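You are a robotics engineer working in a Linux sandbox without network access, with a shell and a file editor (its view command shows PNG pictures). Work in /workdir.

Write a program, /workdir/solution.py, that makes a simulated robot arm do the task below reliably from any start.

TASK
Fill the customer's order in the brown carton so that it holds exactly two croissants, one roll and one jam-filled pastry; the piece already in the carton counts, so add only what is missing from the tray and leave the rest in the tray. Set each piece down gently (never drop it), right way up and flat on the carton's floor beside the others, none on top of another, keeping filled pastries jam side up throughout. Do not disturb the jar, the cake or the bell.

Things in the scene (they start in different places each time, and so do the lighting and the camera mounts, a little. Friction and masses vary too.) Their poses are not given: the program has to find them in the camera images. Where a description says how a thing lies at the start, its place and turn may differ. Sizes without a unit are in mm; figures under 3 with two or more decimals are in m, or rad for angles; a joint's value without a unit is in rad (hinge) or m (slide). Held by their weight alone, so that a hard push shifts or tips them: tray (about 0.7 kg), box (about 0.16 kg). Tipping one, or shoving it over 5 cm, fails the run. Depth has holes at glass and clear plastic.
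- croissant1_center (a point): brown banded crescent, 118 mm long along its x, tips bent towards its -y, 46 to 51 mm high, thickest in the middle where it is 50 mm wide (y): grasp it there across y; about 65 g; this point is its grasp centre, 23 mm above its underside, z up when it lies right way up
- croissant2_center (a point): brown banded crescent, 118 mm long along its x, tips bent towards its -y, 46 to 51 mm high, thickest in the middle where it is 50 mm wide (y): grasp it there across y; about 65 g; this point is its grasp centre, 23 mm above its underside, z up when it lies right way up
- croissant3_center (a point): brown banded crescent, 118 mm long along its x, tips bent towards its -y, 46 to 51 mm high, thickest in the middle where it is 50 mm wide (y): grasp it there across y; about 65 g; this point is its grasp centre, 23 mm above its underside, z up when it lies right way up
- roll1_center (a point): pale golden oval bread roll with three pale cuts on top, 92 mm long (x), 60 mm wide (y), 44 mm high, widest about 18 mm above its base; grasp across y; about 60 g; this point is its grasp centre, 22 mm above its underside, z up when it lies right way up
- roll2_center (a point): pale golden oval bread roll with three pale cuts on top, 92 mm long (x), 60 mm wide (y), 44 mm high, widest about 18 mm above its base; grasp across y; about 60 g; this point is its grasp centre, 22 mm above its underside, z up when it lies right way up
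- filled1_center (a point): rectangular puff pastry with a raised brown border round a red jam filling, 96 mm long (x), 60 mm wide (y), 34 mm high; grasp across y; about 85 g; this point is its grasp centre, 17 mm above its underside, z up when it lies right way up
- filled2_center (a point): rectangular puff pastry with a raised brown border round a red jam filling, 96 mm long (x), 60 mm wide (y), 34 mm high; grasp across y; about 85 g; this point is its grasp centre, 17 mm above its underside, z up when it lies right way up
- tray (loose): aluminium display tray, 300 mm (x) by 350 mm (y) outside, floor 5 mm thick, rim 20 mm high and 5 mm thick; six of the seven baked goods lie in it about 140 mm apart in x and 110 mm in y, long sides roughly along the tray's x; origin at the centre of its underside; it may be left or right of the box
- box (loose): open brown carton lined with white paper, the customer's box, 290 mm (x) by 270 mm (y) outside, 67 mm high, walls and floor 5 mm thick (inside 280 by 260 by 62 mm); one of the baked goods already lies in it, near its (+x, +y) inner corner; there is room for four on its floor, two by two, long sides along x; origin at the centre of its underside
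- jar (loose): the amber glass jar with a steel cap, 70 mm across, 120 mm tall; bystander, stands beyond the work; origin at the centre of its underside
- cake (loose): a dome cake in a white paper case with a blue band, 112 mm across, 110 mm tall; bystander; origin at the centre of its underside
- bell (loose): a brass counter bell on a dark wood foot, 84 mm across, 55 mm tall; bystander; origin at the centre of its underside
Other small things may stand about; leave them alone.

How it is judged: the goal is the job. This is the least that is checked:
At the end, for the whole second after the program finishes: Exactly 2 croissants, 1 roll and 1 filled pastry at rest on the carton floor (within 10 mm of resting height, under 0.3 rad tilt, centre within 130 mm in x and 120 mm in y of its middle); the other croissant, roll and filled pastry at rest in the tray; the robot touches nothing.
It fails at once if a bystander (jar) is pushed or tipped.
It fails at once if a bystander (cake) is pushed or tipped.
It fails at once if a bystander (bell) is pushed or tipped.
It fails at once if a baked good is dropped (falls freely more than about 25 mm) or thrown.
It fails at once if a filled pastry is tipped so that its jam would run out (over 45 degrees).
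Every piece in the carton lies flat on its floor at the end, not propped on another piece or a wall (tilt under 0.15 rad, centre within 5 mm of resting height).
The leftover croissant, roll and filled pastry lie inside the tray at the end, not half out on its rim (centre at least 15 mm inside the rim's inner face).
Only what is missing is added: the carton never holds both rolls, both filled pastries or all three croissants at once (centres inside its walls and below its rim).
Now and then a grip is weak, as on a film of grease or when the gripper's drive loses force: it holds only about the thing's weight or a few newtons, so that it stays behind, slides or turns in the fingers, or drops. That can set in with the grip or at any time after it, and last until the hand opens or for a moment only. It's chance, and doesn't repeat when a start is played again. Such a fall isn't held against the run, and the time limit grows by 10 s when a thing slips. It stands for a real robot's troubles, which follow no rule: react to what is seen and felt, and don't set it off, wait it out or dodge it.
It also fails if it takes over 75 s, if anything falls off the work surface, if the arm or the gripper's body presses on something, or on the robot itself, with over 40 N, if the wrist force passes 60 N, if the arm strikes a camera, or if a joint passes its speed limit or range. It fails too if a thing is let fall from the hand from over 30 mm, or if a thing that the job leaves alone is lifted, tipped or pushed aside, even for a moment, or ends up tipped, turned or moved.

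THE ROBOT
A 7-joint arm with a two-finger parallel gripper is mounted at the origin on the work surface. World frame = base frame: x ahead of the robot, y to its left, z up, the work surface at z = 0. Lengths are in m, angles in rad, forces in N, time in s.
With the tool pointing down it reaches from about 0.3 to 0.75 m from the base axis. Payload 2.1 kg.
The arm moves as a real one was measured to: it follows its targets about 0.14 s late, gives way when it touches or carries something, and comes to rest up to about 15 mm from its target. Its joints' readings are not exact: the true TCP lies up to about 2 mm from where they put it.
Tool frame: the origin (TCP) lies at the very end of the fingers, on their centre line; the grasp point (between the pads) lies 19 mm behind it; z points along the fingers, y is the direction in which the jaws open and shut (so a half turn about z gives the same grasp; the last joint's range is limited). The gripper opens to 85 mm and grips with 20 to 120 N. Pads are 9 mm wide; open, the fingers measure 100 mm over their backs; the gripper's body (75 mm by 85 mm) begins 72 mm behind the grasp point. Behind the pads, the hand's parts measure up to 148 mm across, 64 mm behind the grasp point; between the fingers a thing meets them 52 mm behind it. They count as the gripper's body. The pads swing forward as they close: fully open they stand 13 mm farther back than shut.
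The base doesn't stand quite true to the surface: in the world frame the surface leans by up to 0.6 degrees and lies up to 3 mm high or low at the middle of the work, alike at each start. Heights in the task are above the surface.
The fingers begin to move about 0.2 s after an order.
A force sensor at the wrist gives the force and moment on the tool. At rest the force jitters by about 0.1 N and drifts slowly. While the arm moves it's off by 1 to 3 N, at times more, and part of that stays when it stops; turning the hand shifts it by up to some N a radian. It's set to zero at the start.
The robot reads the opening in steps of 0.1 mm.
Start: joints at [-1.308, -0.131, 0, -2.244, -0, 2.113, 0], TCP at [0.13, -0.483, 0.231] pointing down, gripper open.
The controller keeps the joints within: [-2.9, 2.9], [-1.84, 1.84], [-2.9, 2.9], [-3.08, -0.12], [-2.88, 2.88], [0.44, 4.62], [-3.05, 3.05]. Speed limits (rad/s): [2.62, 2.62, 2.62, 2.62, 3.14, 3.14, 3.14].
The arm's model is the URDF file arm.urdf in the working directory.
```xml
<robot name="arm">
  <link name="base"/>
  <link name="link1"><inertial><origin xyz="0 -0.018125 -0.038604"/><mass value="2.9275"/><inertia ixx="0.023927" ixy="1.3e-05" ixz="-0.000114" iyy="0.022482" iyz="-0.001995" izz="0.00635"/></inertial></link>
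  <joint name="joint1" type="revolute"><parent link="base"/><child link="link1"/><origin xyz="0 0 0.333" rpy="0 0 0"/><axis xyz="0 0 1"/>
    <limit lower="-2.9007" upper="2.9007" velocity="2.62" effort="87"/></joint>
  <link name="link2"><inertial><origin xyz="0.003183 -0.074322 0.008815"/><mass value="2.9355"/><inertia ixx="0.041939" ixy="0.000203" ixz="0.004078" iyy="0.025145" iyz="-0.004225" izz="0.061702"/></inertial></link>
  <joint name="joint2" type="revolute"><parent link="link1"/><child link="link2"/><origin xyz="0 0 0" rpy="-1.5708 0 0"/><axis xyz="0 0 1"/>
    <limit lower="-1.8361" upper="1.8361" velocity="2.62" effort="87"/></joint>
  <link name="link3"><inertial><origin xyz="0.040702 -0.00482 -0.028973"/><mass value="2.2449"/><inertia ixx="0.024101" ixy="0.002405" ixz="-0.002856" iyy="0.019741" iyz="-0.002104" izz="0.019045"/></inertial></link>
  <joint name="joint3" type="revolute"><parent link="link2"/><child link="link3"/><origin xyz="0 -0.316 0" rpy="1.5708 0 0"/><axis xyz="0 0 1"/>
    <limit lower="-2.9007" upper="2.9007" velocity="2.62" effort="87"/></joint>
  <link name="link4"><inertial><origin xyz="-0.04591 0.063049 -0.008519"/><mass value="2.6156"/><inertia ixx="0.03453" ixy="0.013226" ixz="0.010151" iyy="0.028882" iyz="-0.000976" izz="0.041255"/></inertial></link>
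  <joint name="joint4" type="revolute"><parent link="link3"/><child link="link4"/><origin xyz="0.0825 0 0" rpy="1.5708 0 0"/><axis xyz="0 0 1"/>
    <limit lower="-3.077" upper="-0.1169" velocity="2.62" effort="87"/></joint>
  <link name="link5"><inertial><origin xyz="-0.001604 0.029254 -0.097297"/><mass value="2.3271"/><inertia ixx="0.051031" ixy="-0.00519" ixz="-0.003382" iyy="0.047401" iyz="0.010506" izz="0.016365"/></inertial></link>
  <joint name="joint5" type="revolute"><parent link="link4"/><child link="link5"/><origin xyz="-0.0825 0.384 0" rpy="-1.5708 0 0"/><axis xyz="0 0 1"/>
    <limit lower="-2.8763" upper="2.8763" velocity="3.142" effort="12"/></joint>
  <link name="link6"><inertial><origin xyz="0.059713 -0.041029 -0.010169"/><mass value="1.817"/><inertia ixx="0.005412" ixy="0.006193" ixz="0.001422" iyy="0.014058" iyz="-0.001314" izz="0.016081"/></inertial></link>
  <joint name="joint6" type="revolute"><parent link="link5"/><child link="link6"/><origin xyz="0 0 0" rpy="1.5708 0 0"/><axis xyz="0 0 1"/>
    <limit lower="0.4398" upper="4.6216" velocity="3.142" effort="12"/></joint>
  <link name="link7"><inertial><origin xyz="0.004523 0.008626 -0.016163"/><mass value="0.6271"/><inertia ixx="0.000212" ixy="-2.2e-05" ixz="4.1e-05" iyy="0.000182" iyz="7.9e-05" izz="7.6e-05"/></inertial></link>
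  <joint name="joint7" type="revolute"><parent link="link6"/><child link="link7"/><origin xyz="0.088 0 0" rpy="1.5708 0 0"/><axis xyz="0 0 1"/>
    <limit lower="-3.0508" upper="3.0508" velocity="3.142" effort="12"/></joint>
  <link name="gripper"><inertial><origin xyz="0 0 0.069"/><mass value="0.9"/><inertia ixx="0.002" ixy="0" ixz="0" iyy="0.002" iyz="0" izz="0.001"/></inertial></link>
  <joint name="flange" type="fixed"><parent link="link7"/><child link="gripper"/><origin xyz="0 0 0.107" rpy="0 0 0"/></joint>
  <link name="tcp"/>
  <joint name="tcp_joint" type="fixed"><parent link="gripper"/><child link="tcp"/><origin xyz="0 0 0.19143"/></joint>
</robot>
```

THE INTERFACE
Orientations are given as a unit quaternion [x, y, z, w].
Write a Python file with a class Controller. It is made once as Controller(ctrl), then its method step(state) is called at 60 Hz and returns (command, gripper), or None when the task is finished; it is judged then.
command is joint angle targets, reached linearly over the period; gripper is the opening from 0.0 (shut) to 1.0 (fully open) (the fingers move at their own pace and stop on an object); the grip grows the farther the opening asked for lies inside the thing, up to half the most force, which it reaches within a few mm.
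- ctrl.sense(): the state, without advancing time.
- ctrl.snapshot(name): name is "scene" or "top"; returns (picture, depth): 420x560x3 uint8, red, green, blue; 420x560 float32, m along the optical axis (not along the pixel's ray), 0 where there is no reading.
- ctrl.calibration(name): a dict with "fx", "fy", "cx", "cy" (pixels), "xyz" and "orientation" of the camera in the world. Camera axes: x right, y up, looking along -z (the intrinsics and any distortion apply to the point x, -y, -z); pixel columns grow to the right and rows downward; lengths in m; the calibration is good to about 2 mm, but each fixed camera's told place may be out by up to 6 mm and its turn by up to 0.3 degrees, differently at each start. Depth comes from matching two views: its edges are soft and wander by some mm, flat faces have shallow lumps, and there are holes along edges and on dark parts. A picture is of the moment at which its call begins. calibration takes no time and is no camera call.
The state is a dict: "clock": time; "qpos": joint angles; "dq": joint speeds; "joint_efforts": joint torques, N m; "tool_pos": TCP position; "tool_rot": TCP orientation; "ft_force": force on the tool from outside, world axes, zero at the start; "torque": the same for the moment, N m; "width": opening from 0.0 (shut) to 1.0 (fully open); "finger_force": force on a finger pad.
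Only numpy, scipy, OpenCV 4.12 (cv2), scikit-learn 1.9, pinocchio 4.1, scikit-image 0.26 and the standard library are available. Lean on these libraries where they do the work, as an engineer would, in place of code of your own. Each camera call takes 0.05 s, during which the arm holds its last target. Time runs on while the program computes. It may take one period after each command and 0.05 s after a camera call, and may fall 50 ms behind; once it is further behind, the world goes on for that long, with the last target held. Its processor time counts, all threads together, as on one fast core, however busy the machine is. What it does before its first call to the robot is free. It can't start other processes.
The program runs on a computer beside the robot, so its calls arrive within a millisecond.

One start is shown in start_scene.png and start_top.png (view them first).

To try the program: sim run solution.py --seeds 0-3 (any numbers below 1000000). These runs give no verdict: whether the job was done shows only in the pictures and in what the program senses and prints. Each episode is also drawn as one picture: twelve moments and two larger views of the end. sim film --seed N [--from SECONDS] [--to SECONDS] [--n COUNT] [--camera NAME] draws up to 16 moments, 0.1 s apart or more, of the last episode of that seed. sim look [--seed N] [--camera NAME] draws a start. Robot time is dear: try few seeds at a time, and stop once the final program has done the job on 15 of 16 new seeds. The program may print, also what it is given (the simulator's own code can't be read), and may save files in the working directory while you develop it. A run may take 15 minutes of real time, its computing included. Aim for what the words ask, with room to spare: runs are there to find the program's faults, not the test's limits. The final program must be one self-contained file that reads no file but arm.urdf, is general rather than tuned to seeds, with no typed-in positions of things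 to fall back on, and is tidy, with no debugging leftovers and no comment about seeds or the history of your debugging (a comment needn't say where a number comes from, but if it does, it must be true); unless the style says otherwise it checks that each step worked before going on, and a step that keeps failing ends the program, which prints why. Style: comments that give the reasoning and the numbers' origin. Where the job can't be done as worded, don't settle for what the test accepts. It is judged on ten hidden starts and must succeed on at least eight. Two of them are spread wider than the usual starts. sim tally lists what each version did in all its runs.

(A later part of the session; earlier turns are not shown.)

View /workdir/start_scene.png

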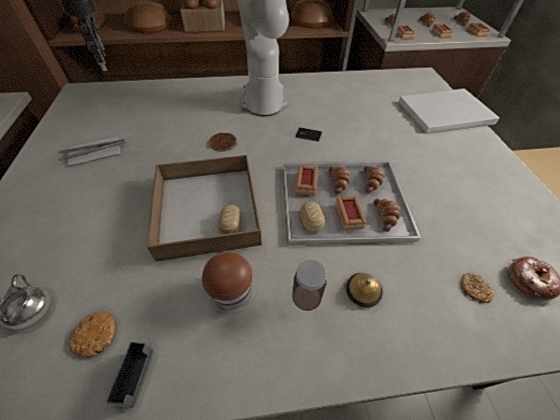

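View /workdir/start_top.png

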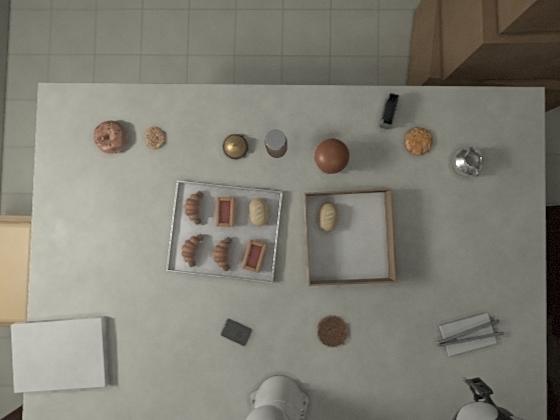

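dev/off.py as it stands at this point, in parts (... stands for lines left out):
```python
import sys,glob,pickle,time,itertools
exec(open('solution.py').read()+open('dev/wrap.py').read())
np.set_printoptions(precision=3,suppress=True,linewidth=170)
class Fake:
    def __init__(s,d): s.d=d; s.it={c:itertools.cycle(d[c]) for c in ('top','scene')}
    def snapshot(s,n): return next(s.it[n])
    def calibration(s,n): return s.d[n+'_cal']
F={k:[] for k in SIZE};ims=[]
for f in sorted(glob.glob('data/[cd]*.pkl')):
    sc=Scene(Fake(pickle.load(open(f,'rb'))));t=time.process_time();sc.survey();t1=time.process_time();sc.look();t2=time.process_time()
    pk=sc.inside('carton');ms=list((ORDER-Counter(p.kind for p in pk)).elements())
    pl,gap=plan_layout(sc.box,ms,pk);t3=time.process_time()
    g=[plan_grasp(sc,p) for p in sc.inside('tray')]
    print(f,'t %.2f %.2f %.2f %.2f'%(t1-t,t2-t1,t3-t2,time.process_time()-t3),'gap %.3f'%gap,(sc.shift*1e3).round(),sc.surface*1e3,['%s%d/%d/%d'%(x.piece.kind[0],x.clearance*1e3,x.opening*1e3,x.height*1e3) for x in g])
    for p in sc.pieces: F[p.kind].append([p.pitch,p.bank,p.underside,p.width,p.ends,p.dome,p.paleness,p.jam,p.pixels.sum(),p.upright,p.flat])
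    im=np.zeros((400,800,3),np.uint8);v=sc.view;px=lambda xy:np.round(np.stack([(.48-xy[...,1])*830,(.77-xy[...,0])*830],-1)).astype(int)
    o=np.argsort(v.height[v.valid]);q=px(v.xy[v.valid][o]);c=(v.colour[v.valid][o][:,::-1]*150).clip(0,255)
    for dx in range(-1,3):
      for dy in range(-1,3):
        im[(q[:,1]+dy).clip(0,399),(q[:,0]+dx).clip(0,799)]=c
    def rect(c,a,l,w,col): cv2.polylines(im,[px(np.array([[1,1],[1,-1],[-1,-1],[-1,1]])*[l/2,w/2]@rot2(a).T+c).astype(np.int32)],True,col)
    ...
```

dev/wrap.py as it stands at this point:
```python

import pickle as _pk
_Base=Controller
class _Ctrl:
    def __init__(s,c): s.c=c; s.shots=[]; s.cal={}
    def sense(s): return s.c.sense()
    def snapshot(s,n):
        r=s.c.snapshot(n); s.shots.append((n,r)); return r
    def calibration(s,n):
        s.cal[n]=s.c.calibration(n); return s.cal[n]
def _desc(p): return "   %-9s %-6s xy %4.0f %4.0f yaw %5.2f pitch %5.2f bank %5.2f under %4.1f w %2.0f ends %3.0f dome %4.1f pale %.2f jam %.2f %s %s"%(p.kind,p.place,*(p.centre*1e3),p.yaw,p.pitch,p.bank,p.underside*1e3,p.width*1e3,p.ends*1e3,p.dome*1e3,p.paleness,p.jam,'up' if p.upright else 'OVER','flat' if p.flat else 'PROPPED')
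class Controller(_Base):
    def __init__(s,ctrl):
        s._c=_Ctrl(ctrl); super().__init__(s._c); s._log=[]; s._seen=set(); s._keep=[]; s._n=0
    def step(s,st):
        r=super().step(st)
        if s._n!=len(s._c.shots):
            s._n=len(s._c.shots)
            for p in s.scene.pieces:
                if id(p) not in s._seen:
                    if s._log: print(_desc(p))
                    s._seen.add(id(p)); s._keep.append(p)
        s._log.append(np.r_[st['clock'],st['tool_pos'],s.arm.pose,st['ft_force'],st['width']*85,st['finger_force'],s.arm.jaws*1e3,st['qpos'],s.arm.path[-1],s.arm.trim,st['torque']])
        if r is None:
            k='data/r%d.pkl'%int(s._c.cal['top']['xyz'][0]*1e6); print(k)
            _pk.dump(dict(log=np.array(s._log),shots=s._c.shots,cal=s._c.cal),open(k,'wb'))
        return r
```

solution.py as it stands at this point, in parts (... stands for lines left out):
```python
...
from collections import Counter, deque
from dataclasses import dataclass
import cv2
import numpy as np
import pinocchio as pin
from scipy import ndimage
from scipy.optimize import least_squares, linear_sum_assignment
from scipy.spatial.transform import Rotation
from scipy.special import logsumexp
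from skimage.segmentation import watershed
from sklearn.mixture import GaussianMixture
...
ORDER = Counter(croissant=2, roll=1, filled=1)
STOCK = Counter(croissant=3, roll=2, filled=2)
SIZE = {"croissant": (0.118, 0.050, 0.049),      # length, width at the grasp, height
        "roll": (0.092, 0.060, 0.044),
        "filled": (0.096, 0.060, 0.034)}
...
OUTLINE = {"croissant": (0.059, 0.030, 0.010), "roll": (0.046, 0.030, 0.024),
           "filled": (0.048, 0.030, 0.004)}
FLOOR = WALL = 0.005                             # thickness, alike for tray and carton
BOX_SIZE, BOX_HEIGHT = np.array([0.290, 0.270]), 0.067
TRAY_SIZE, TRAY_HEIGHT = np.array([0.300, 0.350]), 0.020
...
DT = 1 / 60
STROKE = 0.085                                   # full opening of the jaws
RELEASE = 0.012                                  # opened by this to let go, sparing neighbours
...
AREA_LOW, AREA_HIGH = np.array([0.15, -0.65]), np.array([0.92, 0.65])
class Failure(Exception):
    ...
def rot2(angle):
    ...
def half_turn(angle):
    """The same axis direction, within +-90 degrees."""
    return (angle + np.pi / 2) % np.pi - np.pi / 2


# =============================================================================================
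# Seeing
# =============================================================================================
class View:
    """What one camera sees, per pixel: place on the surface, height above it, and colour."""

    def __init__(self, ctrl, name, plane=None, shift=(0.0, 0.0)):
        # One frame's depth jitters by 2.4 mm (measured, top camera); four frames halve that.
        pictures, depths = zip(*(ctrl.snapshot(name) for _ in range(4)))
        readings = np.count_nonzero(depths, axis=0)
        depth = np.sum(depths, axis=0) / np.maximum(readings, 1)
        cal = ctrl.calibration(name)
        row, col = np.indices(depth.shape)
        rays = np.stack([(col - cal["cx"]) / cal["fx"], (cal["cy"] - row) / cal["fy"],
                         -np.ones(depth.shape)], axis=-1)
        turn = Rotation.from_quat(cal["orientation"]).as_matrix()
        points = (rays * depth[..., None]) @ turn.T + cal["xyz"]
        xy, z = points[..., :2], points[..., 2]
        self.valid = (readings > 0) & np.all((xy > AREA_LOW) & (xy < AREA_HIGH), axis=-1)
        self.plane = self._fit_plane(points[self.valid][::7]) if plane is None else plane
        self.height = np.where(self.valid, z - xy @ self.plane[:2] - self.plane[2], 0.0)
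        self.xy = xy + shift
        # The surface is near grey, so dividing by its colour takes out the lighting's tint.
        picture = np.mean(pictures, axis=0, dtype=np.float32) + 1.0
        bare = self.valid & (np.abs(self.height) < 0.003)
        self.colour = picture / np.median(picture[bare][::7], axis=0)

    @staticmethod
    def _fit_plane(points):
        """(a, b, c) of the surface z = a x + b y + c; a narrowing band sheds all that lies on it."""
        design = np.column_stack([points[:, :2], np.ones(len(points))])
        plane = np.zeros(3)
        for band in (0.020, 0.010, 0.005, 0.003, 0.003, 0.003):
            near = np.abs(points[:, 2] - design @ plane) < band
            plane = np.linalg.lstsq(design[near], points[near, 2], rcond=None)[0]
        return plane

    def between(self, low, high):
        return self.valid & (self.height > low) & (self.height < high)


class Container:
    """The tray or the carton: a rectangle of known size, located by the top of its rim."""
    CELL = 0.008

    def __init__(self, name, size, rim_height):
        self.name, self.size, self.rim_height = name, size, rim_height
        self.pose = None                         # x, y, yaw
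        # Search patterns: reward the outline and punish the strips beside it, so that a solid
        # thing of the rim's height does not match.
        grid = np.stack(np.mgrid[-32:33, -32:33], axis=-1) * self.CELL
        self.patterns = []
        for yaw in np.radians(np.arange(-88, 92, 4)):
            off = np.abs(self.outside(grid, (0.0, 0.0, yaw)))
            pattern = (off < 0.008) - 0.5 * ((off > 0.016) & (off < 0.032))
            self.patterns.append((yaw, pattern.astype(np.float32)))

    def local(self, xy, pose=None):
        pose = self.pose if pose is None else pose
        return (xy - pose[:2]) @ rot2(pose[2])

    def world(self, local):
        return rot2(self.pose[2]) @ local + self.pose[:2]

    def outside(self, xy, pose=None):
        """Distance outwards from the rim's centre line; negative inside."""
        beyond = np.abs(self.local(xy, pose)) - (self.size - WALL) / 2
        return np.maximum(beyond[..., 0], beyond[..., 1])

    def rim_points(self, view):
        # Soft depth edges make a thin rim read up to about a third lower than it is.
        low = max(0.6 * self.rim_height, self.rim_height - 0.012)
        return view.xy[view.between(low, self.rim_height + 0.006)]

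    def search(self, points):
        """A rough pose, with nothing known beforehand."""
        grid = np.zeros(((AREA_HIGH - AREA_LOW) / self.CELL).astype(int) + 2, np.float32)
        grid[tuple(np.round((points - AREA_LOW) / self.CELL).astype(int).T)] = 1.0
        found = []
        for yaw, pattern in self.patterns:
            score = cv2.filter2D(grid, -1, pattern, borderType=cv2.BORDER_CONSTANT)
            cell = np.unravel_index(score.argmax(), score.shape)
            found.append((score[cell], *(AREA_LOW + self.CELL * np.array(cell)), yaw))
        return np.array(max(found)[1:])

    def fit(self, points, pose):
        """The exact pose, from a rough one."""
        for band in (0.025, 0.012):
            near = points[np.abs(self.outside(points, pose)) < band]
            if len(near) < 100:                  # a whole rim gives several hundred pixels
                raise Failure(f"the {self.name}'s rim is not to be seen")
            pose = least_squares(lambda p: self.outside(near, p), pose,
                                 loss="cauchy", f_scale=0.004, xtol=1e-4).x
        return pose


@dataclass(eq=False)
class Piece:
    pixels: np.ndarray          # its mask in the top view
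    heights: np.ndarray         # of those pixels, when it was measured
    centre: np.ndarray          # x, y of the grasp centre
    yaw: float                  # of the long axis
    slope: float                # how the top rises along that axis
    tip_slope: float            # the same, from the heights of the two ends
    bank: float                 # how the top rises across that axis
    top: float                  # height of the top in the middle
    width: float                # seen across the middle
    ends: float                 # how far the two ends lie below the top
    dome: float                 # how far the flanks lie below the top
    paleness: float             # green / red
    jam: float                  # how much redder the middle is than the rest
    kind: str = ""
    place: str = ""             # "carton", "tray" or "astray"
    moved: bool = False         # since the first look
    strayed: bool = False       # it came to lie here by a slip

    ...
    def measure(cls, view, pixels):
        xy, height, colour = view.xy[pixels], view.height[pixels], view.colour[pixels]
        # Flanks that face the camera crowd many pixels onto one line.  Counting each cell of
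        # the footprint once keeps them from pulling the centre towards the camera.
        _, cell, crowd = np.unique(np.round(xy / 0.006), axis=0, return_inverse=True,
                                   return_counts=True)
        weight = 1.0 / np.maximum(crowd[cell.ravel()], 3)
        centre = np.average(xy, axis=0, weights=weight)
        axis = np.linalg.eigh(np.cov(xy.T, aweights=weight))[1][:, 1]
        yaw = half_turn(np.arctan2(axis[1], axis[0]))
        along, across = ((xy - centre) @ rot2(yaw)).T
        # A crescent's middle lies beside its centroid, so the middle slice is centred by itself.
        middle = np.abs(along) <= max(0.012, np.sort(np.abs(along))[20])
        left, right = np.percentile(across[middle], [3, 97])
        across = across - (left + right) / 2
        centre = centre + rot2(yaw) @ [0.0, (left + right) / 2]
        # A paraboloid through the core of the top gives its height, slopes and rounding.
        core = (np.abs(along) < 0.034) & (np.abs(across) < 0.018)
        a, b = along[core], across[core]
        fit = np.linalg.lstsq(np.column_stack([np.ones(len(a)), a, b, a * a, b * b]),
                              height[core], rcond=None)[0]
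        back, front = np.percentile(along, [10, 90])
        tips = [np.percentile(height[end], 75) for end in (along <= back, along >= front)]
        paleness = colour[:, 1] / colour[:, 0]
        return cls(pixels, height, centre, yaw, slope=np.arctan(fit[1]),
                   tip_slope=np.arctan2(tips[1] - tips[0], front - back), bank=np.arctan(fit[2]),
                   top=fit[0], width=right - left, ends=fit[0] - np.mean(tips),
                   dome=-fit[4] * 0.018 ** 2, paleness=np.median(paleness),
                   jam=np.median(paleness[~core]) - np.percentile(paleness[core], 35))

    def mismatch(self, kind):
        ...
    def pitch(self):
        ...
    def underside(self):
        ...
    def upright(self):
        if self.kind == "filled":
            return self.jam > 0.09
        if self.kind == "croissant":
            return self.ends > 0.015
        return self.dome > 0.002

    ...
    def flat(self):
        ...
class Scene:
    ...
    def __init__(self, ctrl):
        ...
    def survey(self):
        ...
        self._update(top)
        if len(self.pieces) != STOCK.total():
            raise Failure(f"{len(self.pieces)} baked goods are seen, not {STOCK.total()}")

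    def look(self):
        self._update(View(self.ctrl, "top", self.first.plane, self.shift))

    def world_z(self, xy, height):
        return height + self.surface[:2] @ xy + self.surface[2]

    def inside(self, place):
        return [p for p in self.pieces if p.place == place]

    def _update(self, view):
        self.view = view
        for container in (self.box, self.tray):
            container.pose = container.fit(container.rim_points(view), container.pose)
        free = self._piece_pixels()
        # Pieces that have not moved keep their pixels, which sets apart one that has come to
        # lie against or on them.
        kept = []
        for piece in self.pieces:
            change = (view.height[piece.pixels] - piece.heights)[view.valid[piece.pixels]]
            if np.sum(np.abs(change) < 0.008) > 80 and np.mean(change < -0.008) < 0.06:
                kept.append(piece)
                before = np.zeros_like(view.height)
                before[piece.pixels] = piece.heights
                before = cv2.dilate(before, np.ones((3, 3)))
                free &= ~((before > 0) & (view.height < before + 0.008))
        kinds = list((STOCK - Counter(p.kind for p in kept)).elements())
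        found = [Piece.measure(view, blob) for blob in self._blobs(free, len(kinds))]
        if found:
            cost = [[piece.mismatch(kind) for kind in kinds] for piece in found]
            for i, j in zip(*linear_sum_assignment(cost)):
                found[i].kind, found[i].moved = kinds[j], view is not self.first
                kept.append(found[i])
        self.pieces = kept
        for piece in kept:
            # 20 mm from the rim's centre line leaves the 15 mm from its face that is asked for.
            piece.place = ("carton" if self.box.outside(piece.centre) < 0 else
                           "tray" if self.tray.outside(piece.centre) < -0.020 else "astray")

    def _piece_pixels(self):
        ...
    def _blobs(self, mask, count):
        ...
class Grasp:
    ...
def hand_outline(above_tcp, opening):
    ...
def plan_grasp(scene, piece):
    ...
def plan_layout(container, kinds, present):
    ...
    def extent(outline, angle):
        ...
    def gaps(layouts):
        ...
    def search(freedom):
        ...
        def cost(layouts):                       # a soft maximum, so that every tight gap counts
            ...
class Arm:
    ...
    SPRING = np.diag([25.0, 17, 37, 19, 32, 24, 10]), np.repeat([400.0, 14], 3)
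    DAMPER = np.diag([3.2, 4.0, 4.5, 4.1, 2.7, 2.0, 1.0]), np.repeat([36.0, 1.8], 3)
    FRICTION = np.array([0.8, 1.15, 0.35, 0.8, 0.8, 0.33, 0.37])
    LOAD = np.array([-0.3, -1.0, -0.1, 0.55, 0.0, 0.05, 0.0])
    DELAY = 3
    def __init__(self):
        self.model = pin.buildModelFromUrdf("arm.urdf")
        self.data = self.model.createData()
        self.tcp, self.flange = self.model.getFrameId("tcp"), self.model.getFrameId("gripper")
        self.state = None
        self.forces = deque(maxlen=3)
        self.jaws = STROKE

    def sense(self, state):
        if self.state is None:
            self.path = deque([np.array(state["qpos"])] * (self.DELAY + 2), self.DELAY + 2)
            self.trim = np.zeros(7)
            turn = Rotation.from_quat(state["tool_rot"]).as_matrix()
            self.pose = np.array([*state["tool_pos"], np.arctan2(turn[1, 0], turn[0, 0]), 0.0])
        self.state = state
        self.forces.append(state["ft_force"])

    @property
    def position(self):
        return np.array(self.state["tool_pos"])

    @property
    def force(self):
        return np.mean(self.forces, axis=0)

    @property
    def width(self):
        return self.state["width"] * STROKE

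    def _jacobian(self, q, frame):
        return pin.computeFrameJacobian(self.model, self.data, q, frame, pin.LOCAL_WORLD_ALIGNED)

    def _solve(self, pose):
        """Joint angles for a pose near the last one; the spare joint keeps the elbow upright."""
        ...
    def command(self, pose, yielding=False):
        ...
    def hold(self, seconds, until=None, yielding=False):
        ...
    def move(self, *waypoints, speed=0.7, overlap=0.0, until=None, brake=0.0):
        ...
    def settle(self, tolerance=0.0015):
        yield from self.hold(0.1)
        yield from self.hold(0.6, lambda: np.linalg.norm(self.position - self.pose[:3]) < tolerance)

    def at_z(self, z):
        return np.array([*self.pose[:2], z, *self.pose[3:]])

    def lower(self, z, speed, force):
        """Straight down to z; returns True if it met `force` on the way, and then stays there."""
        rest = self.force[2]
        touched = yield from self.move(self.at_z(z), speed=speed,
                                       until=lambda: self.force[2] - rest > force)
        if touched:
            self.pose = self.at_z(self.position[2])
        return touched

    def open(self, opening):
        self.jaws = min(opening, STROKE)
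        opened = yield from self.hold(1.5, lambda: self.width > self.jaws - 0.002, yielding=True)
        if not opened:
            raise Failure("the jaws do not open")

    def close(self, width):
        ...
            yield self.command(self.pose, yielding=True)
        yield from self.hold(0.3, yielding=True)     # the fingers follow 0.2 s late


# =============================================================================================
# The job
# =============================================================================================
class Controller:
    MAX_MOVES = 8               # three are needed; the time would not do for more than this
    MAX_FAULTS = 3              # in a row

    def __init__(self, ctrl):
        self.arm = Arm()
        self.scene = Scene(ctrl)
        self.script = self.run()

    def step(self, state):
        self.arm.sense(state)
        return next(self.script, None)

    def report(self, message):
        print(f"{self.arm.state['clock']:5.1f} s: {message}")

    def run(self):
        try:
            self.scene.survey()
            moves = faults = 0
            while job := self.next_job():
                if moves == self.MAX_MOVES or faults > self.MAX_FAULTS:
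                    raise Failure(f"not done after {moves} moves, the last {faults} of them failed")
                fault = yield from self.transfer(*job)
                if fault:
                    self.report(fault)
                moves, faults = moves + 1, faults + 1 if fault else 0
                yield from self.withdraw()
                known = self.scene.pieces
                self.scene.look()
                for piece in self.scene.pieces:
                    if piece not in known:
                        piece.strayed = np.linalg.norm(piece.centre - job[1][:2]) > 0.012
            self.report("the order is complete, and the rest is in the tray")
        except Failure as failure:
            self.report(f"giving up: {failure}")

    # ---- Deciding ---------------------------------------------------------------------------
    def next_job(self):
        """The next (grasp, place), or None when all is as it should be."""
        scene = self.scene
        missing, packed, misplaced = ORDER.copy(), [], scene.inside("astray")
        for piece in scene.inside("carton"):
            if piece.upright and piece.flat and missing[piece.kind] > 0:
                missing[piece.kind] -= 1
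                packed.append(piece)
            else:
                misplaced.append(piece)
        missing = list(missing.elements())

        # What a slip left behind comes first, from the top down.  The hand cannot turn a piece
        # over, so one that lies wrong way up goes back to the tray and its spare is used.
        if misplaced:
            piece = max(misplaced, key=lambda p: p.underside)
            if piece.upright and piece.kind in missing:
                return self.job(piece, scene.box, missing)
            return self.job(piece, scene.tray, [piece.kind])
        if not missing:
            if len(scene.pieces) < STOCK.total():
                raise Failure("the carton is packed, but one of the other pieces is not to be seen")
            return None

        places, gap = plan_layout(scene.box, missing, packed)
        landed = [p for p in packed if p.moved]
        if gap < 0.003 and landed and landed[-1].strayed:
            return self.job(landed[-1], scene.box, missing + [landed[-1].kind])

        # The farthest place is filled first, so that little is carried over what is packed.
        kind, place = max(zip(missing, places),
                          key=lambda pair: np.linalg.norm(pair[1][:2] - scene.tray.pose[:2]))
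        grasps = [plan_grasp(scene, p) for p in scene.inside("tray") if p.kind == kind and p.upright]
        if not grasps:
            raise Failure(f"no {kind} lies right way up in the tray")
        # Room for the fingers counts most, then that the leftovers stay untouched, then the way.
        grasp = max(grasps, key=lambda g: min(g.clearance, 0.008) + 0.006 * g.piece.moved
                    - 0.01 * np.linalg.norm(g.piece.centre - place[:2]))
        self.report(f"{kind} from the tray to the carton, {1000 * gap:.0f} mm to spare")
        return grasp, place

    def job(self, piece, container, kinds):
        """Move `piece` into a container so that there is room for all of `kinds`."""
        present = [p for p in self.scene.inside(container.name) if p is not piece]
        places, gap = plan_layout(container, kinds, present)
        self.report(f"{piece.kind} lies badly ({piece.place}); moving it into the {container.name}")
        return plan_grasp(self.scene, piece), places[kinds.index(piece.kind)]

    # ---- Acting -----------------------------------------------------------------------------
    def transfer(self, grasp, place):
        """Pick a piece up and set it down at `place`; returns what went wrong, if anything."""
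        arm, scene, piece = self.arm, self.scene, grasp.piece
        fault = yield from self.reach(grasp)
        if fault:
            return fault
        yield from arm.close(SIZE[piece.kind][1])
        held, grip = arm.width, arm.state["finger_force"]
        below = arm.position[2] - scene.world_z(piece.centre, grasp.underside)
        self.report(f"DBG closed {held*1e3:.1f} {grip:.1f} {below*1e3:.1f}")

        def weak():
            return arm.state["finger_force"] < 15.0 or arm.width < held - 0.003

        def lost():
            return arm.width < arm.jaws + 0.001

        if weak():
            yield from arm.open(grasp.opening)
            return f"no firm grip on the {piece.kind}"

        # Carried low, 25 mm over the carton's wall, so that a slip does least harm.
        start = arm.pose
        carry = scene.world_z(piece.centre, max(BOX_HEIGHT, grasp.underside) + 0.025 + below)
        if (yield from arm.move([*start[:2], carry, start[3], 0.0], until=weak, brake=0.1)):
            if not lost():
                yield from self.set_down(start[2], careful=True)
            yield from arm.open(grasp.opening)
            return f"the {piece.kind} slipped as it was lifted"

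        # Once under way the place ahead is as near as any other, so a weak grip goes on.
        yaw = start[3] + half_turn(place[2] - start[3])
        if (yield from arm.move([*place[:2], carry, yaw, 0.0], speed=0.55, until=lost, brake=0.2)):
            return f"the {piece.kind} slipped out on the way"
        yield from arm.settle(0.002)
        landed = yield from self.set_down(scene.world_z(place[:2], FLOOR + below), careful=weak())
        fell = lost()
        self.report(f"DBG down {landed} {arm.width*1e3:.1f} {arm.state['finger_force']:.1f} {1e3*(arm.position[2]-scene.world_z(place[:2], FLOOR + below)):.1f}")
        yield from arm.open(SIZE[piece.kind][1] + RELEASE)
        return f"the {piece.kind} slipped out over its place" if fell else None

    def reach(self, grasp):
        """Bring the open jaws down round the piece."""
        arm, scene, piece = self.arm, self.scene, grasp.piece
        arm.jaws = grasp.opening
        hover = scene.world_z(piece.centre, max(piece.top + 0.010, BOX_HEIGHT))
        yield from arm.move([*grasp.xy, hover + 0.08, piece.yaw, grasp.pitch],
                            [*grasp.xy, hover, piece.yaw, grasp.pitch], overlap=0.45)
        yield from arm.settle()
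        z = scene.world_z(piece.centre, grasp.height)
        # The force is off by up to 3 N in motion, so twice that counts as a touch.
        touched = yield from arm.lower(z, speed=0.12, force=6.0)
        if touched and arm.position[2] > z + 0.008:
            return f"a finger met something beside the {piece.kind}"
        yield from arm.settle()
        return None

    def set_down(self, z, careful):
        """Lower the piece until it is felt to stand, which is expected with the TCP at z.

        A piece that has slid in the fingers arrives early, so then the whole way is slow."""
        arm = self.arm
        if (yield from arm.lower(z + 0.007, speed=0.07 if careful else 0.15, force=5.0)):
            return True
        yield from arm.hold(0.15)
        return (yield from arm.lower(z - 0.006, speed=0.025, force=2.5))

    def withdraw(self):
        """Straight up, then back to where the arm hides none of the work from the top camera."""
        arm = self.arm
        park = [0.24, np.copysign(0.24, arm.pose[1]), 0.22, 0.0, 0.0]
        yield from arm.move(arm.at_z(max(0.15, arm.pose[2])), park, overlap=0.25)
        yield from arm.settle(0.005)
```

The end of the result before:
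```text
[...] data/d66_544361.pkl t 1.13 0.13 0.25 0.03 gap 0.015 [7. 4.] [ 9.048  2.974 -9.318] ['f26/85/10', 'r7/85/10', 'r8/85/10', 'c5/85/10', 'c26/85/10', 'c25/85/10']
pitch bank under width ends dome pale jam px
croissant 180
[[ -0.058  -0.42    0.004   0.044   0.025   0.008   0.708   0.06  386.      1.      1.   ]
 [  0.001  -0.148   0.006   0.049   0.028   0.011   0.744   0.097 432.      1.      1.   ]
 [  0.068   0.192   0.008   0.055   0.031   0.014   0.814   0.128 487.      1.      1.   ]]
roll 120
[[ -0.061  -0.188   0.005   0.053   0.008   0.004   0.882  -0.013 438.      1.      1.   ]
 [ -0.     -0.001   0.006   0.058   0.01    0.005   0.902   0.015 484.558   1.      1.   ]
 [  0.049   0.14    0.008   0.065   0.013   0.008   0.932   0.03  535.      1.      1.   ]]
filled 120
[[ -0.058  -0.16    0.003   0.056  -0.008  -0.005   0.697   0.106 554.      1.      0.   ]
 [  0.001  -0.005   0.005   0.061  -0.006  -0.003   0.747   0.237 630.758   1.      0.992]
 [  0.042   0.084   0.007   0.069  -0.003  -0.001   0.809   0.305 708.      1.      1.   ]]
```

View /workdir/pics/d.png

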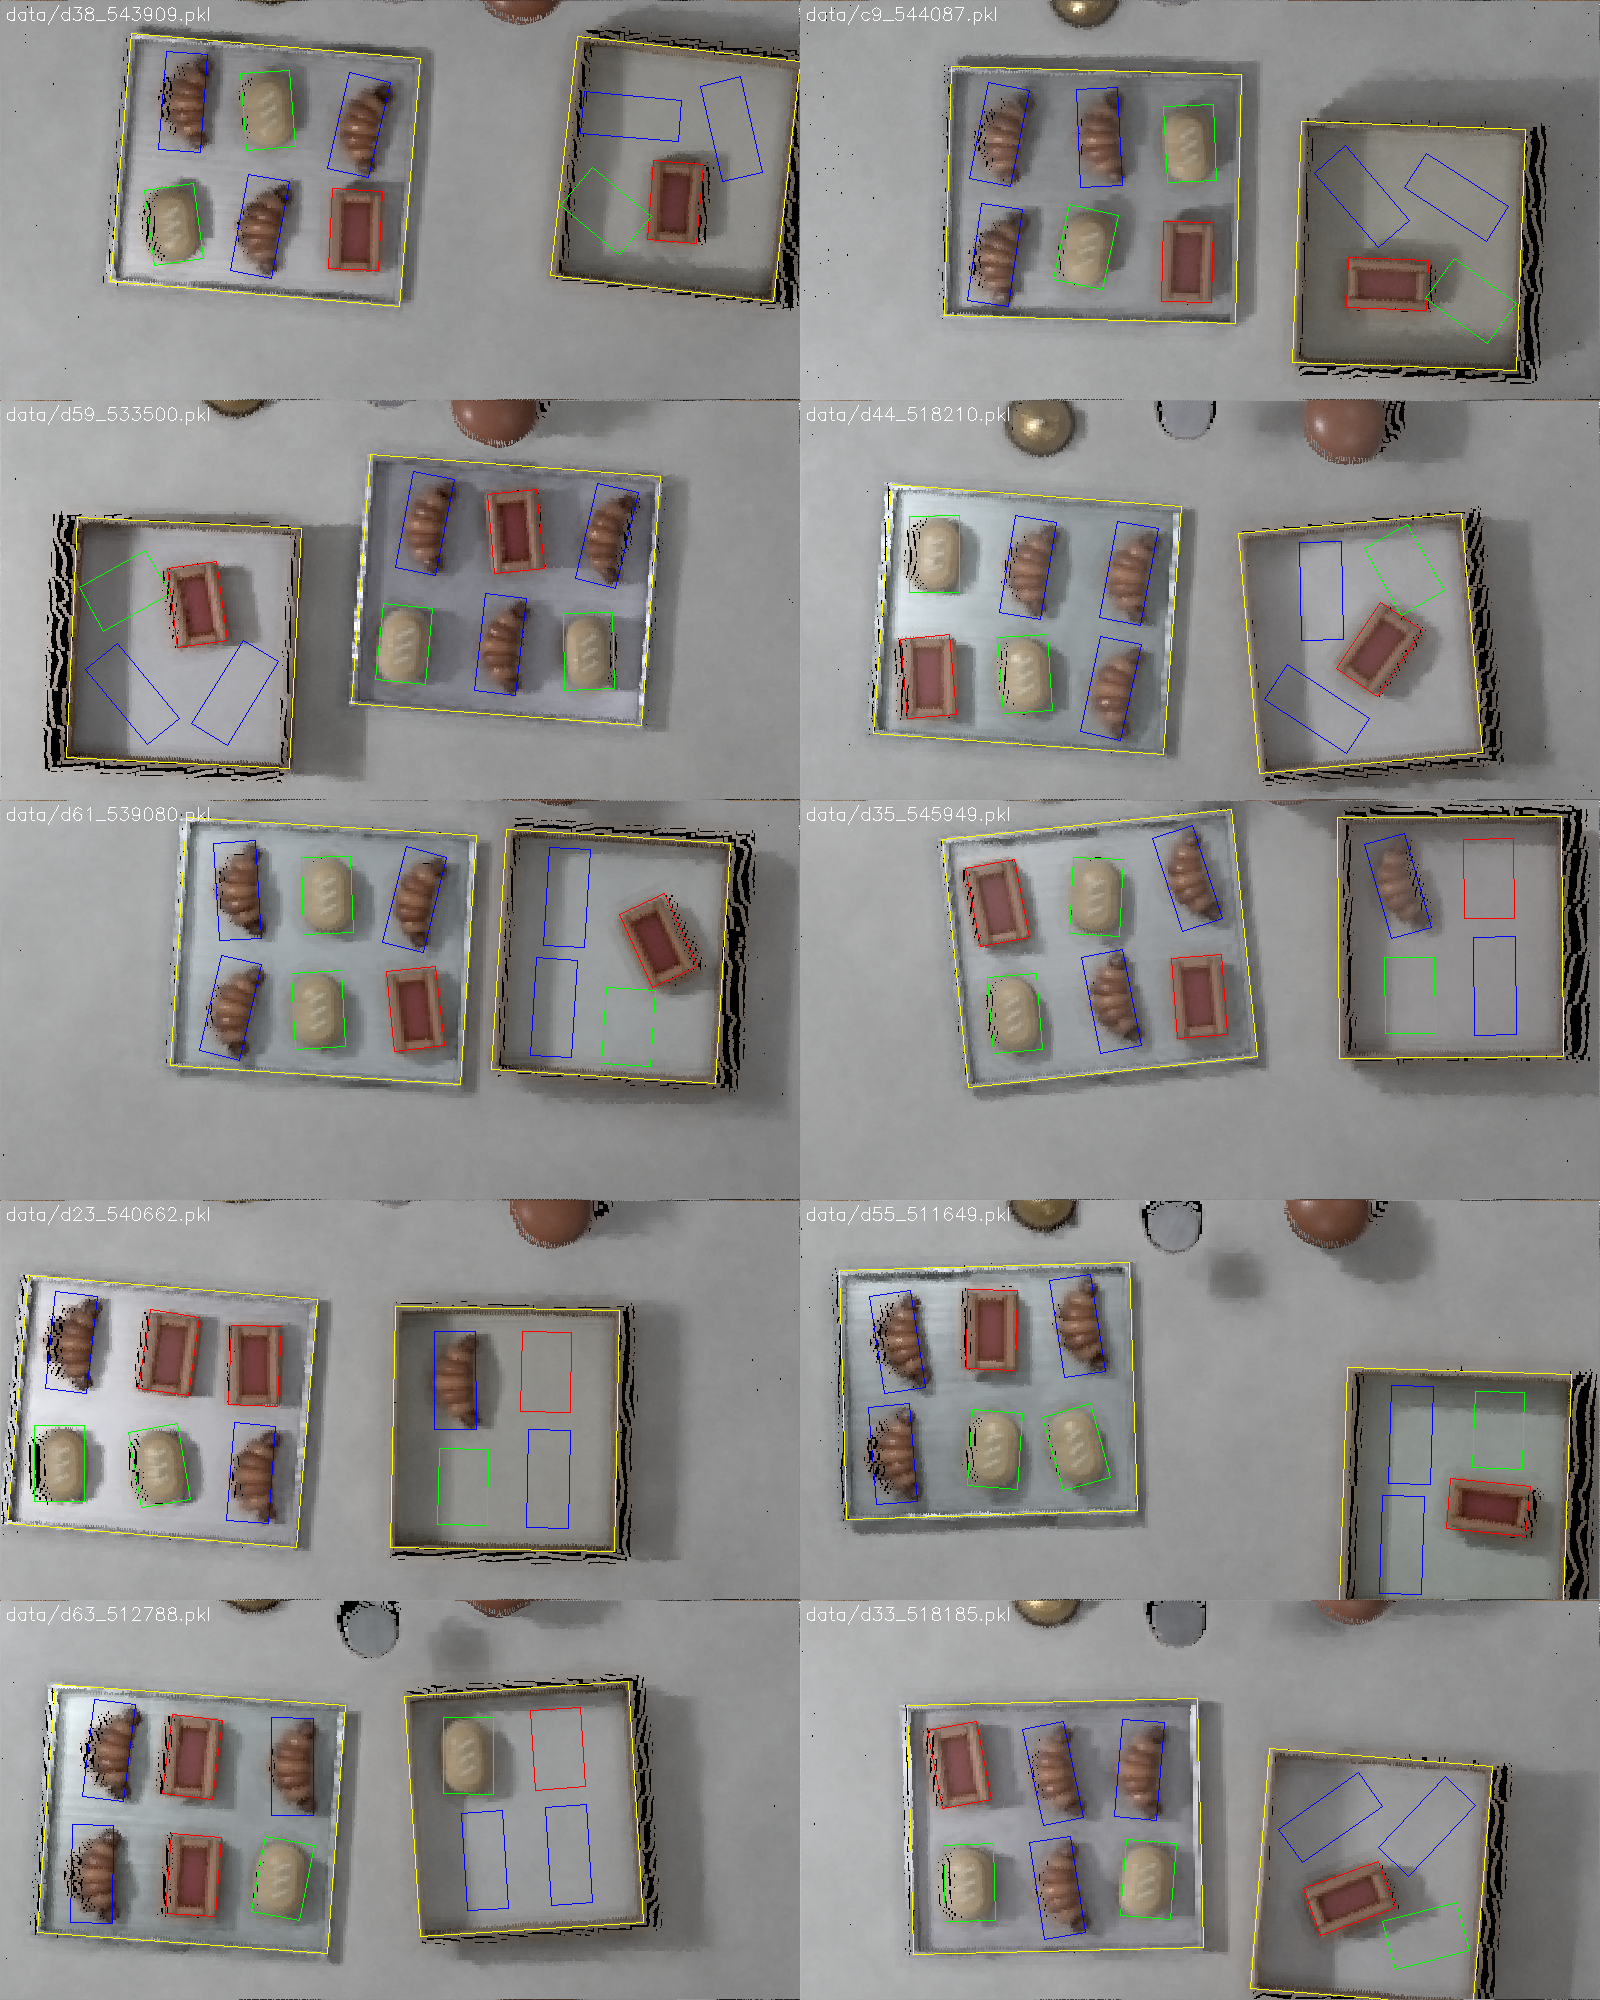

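```bash
cd /workdir; python - <<'E'
s=open('solution.py').read()
def rep(a,b):
    global s
    assert s.count(a)==1,a
    s=s.replace(a,b)
def between(a,b,new):
    global s
    i=s.index(a);j=s.index(b,i) if b else len(s);s=s[:i]+new+s[j:]
rep('''    strayed: bool = False       # it came to lie here by a slip
''','')
rep('''    bank: float                 # how the top rises across that axis
''','''    bank: float                 # how it rises from one long side to the other
    bend: float                 # how far the ends lie to the left of the middle
''')
rep('''        paleness = colour[:, 1] / colour[:, 0]
        return cls(''','''        sides = [np.percentile(height[side], 90) for side in
                 (across <= np.percentile(across, 30), across >= np.percentile(across, 70))]
        paleness = colour[:, 1] / colour[:, 0]
        return cls(''')
rep(''' bank=np.arctan(fit[2]),
''','''
                   bank=np.arctan2(sides[1] - sides[0], 0.8 * (right - left)),
                   bend=np.mean(across[(along <= back) | (along >= front)]),
''')
rep('self.jam > 0.09','self.jam > 0.06')
rep('''                found[i].kind, found[i].moved = kinds[j], view is not self.first
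''','''                found[i].kind = kinds[j]
                found[i].moved = view is not self.first and not any(
                    not old.moved and old.kind == kinds[j]
                    and np.linalg.norm(old.centre - found[i].centre) < 0.006 for old in self.pieces)
''')
rep('''    def inside(self, place):''','''    def tallest_between(self, a, b, piece):
        """Height of the tallest thing that the hand, carrying `piece`, passes from a to b."""
        view = self.view
        others = view.between(BOX_HEIGHT, 0.15) & ~ndimage.binary_dilation(piece.pixels, iterations=2)
        xy = view.xy[others] - a
        share = np.clip(xy @ (b - a) / max((b - a) @ (b - a), 1e-6), 0, 1)
        under = np.linalg.norm(xy - share[:, None] * (b - a), axis=1) < 0.080
        return np.sort(np.append(view.height[others][under], [BOX_HEIGHT] * 20))[-20]

    def inside(self, place):''')
between('    def lower(self','    def open(self','''    def lower(self, z, speed, force, unless=None):
        """Straight down to z; returns True if it met `force` on the way, and then stays there."""
        rest = self.force[2]
        stopped = yield from self.move(
            self.at_z(min(z, self.pose[2])), speed=speed,
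            until=lambda: self.force[2] - rest > force or (unless and unless()))
        if stopped:
            self.pose = self.at_z(self.position[2])
        return stopped

''')
between('class Controller:',None,'''class Controller:
    MAX_MOVES = 9               # three are needed; the time would not do for more than this
    MAX_FAULTS = 4              # in a row

    def __init__(self, ctrl):
        self.arm = Arm()
        self.scene = Scene(ctrl)
        self.script = self.run()

    def step(self, state):
        self.arm.sense(state)
        return next(self.script, None)

    def report(self, message):
        print(f"{self.arm.state['clock']:5.1f} s: {message}")

    def run(self):
        try:
            self.scene.survey()
            moves = faults = 0
            while job := self.next_job():
                if moves == self.MAX_MOVES or faults == self.MAX_FAULTS:
                    raise Failure(f"not done after {moves} moves, of which the last {faults} failed")
                fault = yield from self.transfer(*job)
                if fault:
                    self.report(fault)
                moves, faults = moves + 1, faults + 1 if fault else 0
                yield from self.withdraw()
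                self.scene.look()
            self.report("the order is complete, and the rest is in the tray")
        except Failure as failure:
            self.report(f"giving up: {failure}")

    # ---- Deciding ---------------------------------------------------------------------------
    def next_job(self):
        """The next (grasp, place), or None when all is as it should be."""
        scene = self.scene
        missing, packed, misplaced = ORDER.copy(), [], scene.inside("astray")
        for piece in sorted(scene.inside("carton"), key=lambda p: p.moved):
            if missing[piece.kind] > 0 and (not piece.moved or (piece.upright and piece.flat)):
                missing[piece.kind] -= 1
                packed.append(piece)
            else:
                misplaced.append(piece)
        missing = list(missing.elements())

        if misplaced:
            return self.tidy_up(max(misplaced, key=lambda p: p.underside), missing, packed)
        if not missing:
            if len(scene.pieces) < STOCK.total():
                raise Failure("the carton is packed, but one of the other pieces is not to be seen")
            return None
        places, gap = plan_layout(scene.box, missing, packed)
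        if gap < 0.005 and (job := self.make_room(missing, packed, gap)):
            return job
        if gap < -0.005:
            raise Failure("there is no room left in the carton")
        return self.add_piece(missing, places, gap)

    def add_piece(self, missing, places, gap):
        scene = self.scene
        grasps = [plan_grasp(scene, p) for p in scene.inside("tray")
                  if p.kind in missing and p.upright]
        for kind in set(missing) - {grasp.piece.kind for grasp in grasps}:
            raise Failure(f"no {kind} lies right way up in the tray")

        def merit(job):
            # Room for the fingers counts most; then that a piece already handled is used, so the
            # leftovers stay untouched; then a short way, and the far places first, so that
            # little is carried over other pieces.
            grasp, place = job
            return (min(grasp.clearance, 0.008) + 0.006 * grasp.piece.moved
                    - 0.005 * np.linalg.norm(grasp.xy - scene.box.pose[:2])
                    + 0.010 * np.linalg.norm(place[:2] - scene.tray.pose[:2]))

        grasp, place = max(((grasp, place) for grasp in grasps
                            for kind, place in zip(missing, places) if kind == grasp.piece.kind),
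                           key=merit)
        self.report(f"adding a {grasp.piece.kind}, with {1000 * gap:.0f} mm to spare in the carton")
        return grasp, place

    def tidy_up(self, piece, missing, packed):
        """Deal with a piece that a slip has left propped up, overturned or outside.

        The hand cannot turn one over, so that goes back to the tray and its spare is used."""
        scene = self.scene
        if piece.upright and piece.kind in missing:
            target, kinds, present = scene.box, missing, packed
        else:
            target, kinds, present = scene.tray, [piece.kind], scene.inside("tray")
        places, _ = plan_layout(target, kinds, present)
        self.report(f"a {piece.kind} lies badly; putting it into the {target.name}")
        return plan_grasp(scene, piece), places[kinds.index(piece.kind)]

    def make_room(self, missing, packed, gap):
        """Shift a packed piece that is in the way; the customer's own only if nothing else fits."""
        for piece in sorted(packed, key=lambda p: not p.moved):
            if piece.moved or gap < 0.0:
                grasp = plan_grasp(self.scene, piece)
                places, better = plan_layout(self.scene.box, [piece.kind, *missing],
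                                             [p for p in packed if p is not piece])
                if better > gap + 0.005 and grasp.clearance > 0.0:
                    self.report(f"shifting a {piece.kind} in the carton to make room")
                    return grasp, places[0]
        return None

    # ---- Acting -----------------------------------------------------------------------------
    def transfer(self, grasp, place):
        """Pick a piece up and set it down at `place`; returns what went wrong, if anything."""
        arm, scene, piece = self.arm, self.scene, grasp.piece
        # Of the two equal grasps, take the one that keeps the last joint nearest mid-range.
        turn = half_turn(place[2] - piece.yaw)
        bearing = np.arctan2(grasp.xy[1] + place[1], grasp.xy[0] + place[0])
        yaw = bearing + half_turn(piece.yaw + turn / 2 - bearing) - turn / 2
        fault = yield from self.reach(grasp, yaw)
        if fault:
            return fault

        width = SIZE[piece.kind][1]
        yield from arm.close(width)
        held, start = arm.width, arm.pose
        below = arm.position[2] - scene.world_z(piece.centre, grasp.underside)
        self.report(f"DBG closed {held*1e3:.1f} {arm.state['finger_force']:.1f} {below*1e3:.1f} clear {grasp.clearance*1e3:.0f} to {(place*1e3).round()}")

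        # A sound grip reads about 60 N, and its width stays put to within a millimetre.
        def weak():
            return arm.state["finger_force"] < 30.0 or arm.width < held - 0.002

        def lost():
            return arm.width < arm.jaws + 0.001

        if weak():
            yield from arm.open(grasp.opening)
            return f"no firm grip on the {piece.kind}"

        # Carried low, 25 mm over the tallest thing on the way, so that a slip does least harm.
        tallest = max(scene.tallest_between(grasp.xy, place[:2], piece), grasp.underside)
        carry = scene.world_z(piece.centre, tallest + 0.025 + below)
        if (yield from arm.move([*grasp.xy, carry, yaw, 0.0], until=weak, brake=0.1)):
            yield from self.set_down(start[2], True, lost)
            yield from arm.open(grasp.opening)
            return f"the grip on the {piece.kind} gave way as it was lifted"

        # Once under way the place ahead is as near as any, so only a lost piece stops the move.
        yield from arm.move([*place[:2], carry, yaw + turn, 0.0], speed=0.45, until=lost, brake=0.2)
        if lost():
            return f"the {piece.kind} slipped out on the way"
        yield from arm.settle(0.002)
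        yield from self.set_down(scene.world_z(place[:2], FLOOR + below), weak(), lost)
        fell = lost()
        self.report(f"DBG down {arm.width*1e3:.1f} {arm.state['finger_force']:.1f} {1e3*(arm.position[2]-scene.world_z(place[:2], FLOOR + below)):.1f}")
        yield from arm.open(max(width, held) + RELEASE)
        return f"the {piece.kind} slipped out over its place" if fell else None

    def reach(self, grasp, yaw):
        """Bring the open jaws down round the piece; returns what went wrong, if anything."""
        arm, scene, piece = self.arm, self.scene, grasp.piece
        arm.jaws = grasp.opening
        pitch = grasp.pitch * np.cos(yaw - piece.yaw)
        hover = scene.world_z(piece.centre, max(piece.top + 0.010, BOX_HEIGHT))
        yield from arm.move([*grasp.xy, hover + 0.08, yaw, pitch], [*grasp.xy, hover, yaw, pitch],
                            overlap=0.45)
        yield from arm.settle()
        z = scene.world_z(piece.centre, grasp.height)
        rest = arm.moment
        # The force is off by up to 3 N in motion, so twice that counts as a touch.
        if (yield from arm.lower(z, speed=0.12, force=6.0)) and arm.position[2] > z + 0.008:
            # The moment tells which finger it was.  If that has landed on the piece, the cameras'
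            # word is off to that side; if on something else, the next try keeps away from it.
            side = np.sign((arm.moment - rest)[:2] @ rot2(yaw)[:, 0]) * rot2(yaw)[:, 1]
            self.nudge += 0.006 * side * (1 if grasp.clearance > 0.004 else -0.5)
            return f"a finger met something as it came down by the {piece.kind}"
        yield from arm.settle()
        return None

    def set_down(self, z, careful, lost):
        """Lower the piece until it is felt to stand, which is expected with the TCP at z.

        One that has slid in the fingers arrives early, so if `careful` the whole way is slow."""
        arm = self.arm
        if not (yield from arm.lower(z + 0.007, 0.07 if careful else 0.15, 5.0, lost)):
            yield from arm.hold(0.15)            # lets the force reading calm down
            if not (yield from arm.lower(z - 0.020, 0.025, 2.5, lost)):
                raise Failure("no floor is felt under the piece, so it is not let go")
        # An early touch means that it hangs askew; a little more pressure turns it flat.
        if arm.position[2] > z + 0.005:
            yield from arm.lower(z + 0.001, 0.04, 6.0, lost)

    def withdraw(self):
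        """Straight up, then back to where the arm hides none of the work from the top camera."""
        arm = self.arm
        park = [0.21, np.copysign(0.27, arm.pose[1]), 0.22, 0.0, 0.0]
        yield from arm.move(arm.at_z(max(0.15, arm.pose[2])), park, overlap=0.25)
        yield from arm.settle(0.005)
''')
rep('''            # The moment tells which finger it was.  If that has landed on the piece, the cameras'
            # word is off to that side; if on something else, the next try keeps away from it.
            side = np.sign((arm.moment - rest)[:2] @ rot2(yaw)[:, 0]) * rot2(yaw)[:, 1]
            self.nudge += 0.006 * side * (1 if grasp.clearance > 0.004 else -0.5)
''','''            # With nothing else near, a finger has landed on the piece itself, which then lies
            # farther to that side than the cameras say.  The moment tells which finger it was.
            if grasp.clearance > 0.004:
                along, across = rot2(yaw).T
                scene.correct(0.007 * np.sign((arm.moment - rest)[:2] @ along) * across)
''')
rep('''    def world_z(self''','''    def correct(self, shift):
        """Take all that is seen to lie farther along by `shift`."""
        self.shift = self.shift + shift
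        for piece in self.pieces:
            piece.centre = piece.centre + shift

    def world_z(self''')
rep('''    @property
    def width(self):
        return self.state''','''    @property
    def moment(self):
        """About the TCP.  The sensor gives it about the flange, 191 mm behind."""
        lever = Rotation.from_quat(self.state["tool_rot"]).apply([0.0, 0.0, 0.191])
        return np.mean(self.moments, axis=0) - np.cross(lever, self.force)

    @property
    def width(self):
        return self.state''')
rep('self.forces = deque(maxlen=3)','self.forces, self.moments = deque(maxlen=3), deque(maxlen=3)')
rep('''        self.forces.append(state["ft_force"])
''','''        self.forces.append(state["ft_force"])
        self.moments.append(state["torque"])
''')
open('solution.py','w').write(s)
s=open('dev/wrap.py').read()
s=s.replace('jam %.2f %s','jam %.2f bend %.0f %s').replace('p.jam,','p.jam,p.bend*1e3,');open('dev/wrap.py','w').write(s)
E
sed -i 's/p.jam,p.pixels/p.jam,p.bend,p.pixels/' dev/off.py; OMP_NUM_THREADS=1 python dev/off.py | tail -13
cat > dev/drop.py <<'E'

_B2=Controller
class Controller(_B2):
    """fault injection: let go in mid-carry, at a given distance from the carton's wall"""
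    done=0
    def transfer(s,grasp,place):
        s.kind=grasp.piece.kind; s.armed=grasp.piece.place=='tray' and s.done<2 and not grasp.piece.moved
        s.at=np.random.default_rng(int(place[0]*1e6)).uniform(.04,.20)
        r=yield from super().transfer(grasp,place); s.armed=False; return r
    def step(s,st):
        r=super().step(st)
        if r and getattr(s,'armed',0):
            if st['finger_force']>30 and st['tool_pos'][2]>.08 and s.scene.box.outside(st['tool_pos'][:2])<s.at and not hasattr(s,'t0'):
                s.t0=st['clock']; s.done+=1; print('INJECT',s.kind,round(s.at,3))
        if r and hasattr(s,'t0'):
            if st['clock']-s.t0<.15: r=(r[0],(SIZE[s.kind][1]+.006)/STROKE)
            else: del s.t0; s.armed=False
        return r
E
cat solution.py dev/wrap.py dev/drop.py > dev/inject.py; sim run dev/inject.py --seeds 100-101
```

```text
pitch bank under width ends dome pale jam px
croissant 180
[[ -0.058   0.055   0.004   0.044   0.025   0.008   0.708   0.06   -0.019 386.      1.      1.   ]
 [  0.001   0.193   0.006   0.049   0.028   0.011   0.744   0.097  -0.014 432.      1.      1.   ]
 [  0.068   0.346   0.008   0.055   0.031   0.014   0.814   0.128  -0.008 487.      1.      1.   ]]
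roll 120
[[ -0.061  -0.133   0.005   0.053   0.008   0.004   0.882  -0.013  -0.005 438.      1.      1.   ]
 [ -0.      0.008   0.006   0.058   0.01    0.005   0.902   0.015  -0.    484.558   1.      1.   ]
 [  0.049   0.128   0.008   0.065   0.013   0.008   0.932   0.03    0.006 535.      1.      1.   ]]
filled 120
[[ -0.058  -0.051   0.003   0.056  -0.008  -0.005   0.697   0.106  -0.004 554.      1.      1.   ]
 [  0.001  -0.005   0.005   0.061  -0.006  -0.003   0.747   0.237  -0.    630.758   1.      1.   ]
 [  0.042   0.04    0.007   0.069  -0.003  -0.001   0.809   0.305   0.007 708.      1.      1.   ]]
seed 100: ran (32.3 s, 1.17 s of it while the program computed)
  peaks (forces smoothed over 0.04 s; joint_speed as a share of its limit): {'wrist_N': 6.57, 'joint_speed': 0.73}
  printed:
      0.0 s: adding a filled, with 20 mm to spare in the carton
      4.8 s: DBG closed 57.4 63.9 6.4 clear 15 to [ 476. -366.  103.]
    INJECT filled 0.052
      6.7 s: the filled slipped out on the way
      7.9 s: adding a croissant, with 14 mm to spare in the carton
       filled    carton xy  490 -292 yaw -0.11 pitch  0.00 bank -0.01 under  3.6 w 68 ends  -7 dome -2.5 pale 0.79 jam 0.15 bend 4 up flat
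     11.5 s: DBG closed 48.2 61.5 5.9 clear 8 to [ 480. -381.  106.]
    INJECT croissant 0.127
     13.2 s: the croissant slipped out on the way
     14.5 s: adding a croissant, with 17 mm to spare in the carton
       filled    carton xy  489 -302 yaw  0.02 pitch  0.01 bank  0.01 under  3.5 w 66 ends  -7 dome -2.9 pale 0.79 jam 0.16 bend 3 up flat
       croissant carton xy  474 -225 yaw -0.04 pitch -0.02 bank  0.19 under  8.0 w 48 ends  29 dome 12.1 pale 0.79 jam 0.07 bend -14 up flat
     18.4 s: DBG closed 49.7 3.6 5.6 clear 31 to [ 609. -362.  103.]
     18.9 s: no firm grip on the croissant
     20.6 s: adding a croissant, with 17 mm to spare in the carton
       croissant tray   xy  610   96 yaw  0.10 pitch  0.02 bank  0.22 under  7.3 w 48 ends  29 dome 11.9 pale 0.80 jam 0.09 bend -16 up flat
     24.2 s: DBG closed 48.2 61.6 5.9 clear 34 to [ 609. -362.  103.]
     28.7 s: DBG down 48.2 63.0 -0.7
     30.7 s: the order is complete, and the rest is in the tray
       croissant carton xy  611 -370 yaw  0.15 pitch  0.03 bank  0.12 under  5.9 w 49 ends  26 dome 13.1 pale 0.77 jam 0.06 bend -9 up flat
    data/r534021.pkl
seed 101: ran (36.47 s, 1.1 s of it while the program computed)
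  peaks (forces smoothed over 0.04 s; joint_speed as a share of its limit): {'wrist_N': 16.91, 'joint_speed': 0.71}
  printed:
      0.0 s: adding a croissant, with 19 mm to spare in the carton
      4.5 s: DBG closed 48.3 61.5 6.1 clear 26 to [483. 246. -32.]
    INJECT croissant 0.065
      6.6 s: the croissant slipped out on the way
      7.8 s: adding a roll, with 10 mm to spare in the carton
       croissant carton xy  507  189 yaw -0.10 pitch -0.01 bank  0.32 under  6.0 w 47 ends  28 dome 12.8 pale 0.72 jam 0.09 bend -16 up flat
     11.8 s: DBG closed 56.1 62.4 6.4 clear 40 to [ 504.  276. -992.]
    INJECT roll 0.192
     12.9 s: the roll slipped out on the way
     14.3 s: adding a roll, with 10 mm to spare in the carton
       roll      tray   xy  609  -58 yaw  0.23 pitch  0.02 bank -0.02 under  7.3 w 57 ends  11 dome  5.3 pale 0.89 jam 0.01 bend 3 up flat
     18.2 s: DBG closed 55.1 62.5 13.5 clear 30 to [ 503.  276. -987.]
     22.2 s: DBG down 55.0 64.4 1.0
     24.2 s: adding a croissant, with 11 mm to spare in the carton
       roll      tray   xy  445  -82 yaw  0.18 pitch -0.01 bank -0.03 under  6.5 w 56 ends  10 dome  5.4 pale 0.89 jam 0.01 bend -1 up flat
       roll      carton xy  506  274 yaw -1.06 pitch -0.01 bank  0.02 under  5.7 w 57 ends  10 dome  5.0 pale 0.89 jam 0.00 bend -1 up flat
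       croissant tray   xy  583 -311 yaw -0.06 pitch  0.01 bank  0.14 under  6.8 w 48 ends  28 dome 10.7 pale 0.73 jam 0.09 bend -15 up flat
     28.0 s: DBG closed 48.5 61.8 6.1 clear 23 to [  617.   144. -1601.]
     32.3 s: DBG down 48.5 62.8 1.0
     34.9 s: the order is complete, and the rest is in the tray
       croissant carton xy  618  146 yaw  1.50 pitch  0.01 bank  0.28 under  6.9 w 46 ends  30 dome 12.3 pale 0.72 jam 0.09 bend -16 up flat
    data/r522141.pkl
seed 100 drawn, picture: /workdir/pics/film_72_100.png
seed 101 drawn, picture: /workdir/pics/film_72_101.png
2 run
```

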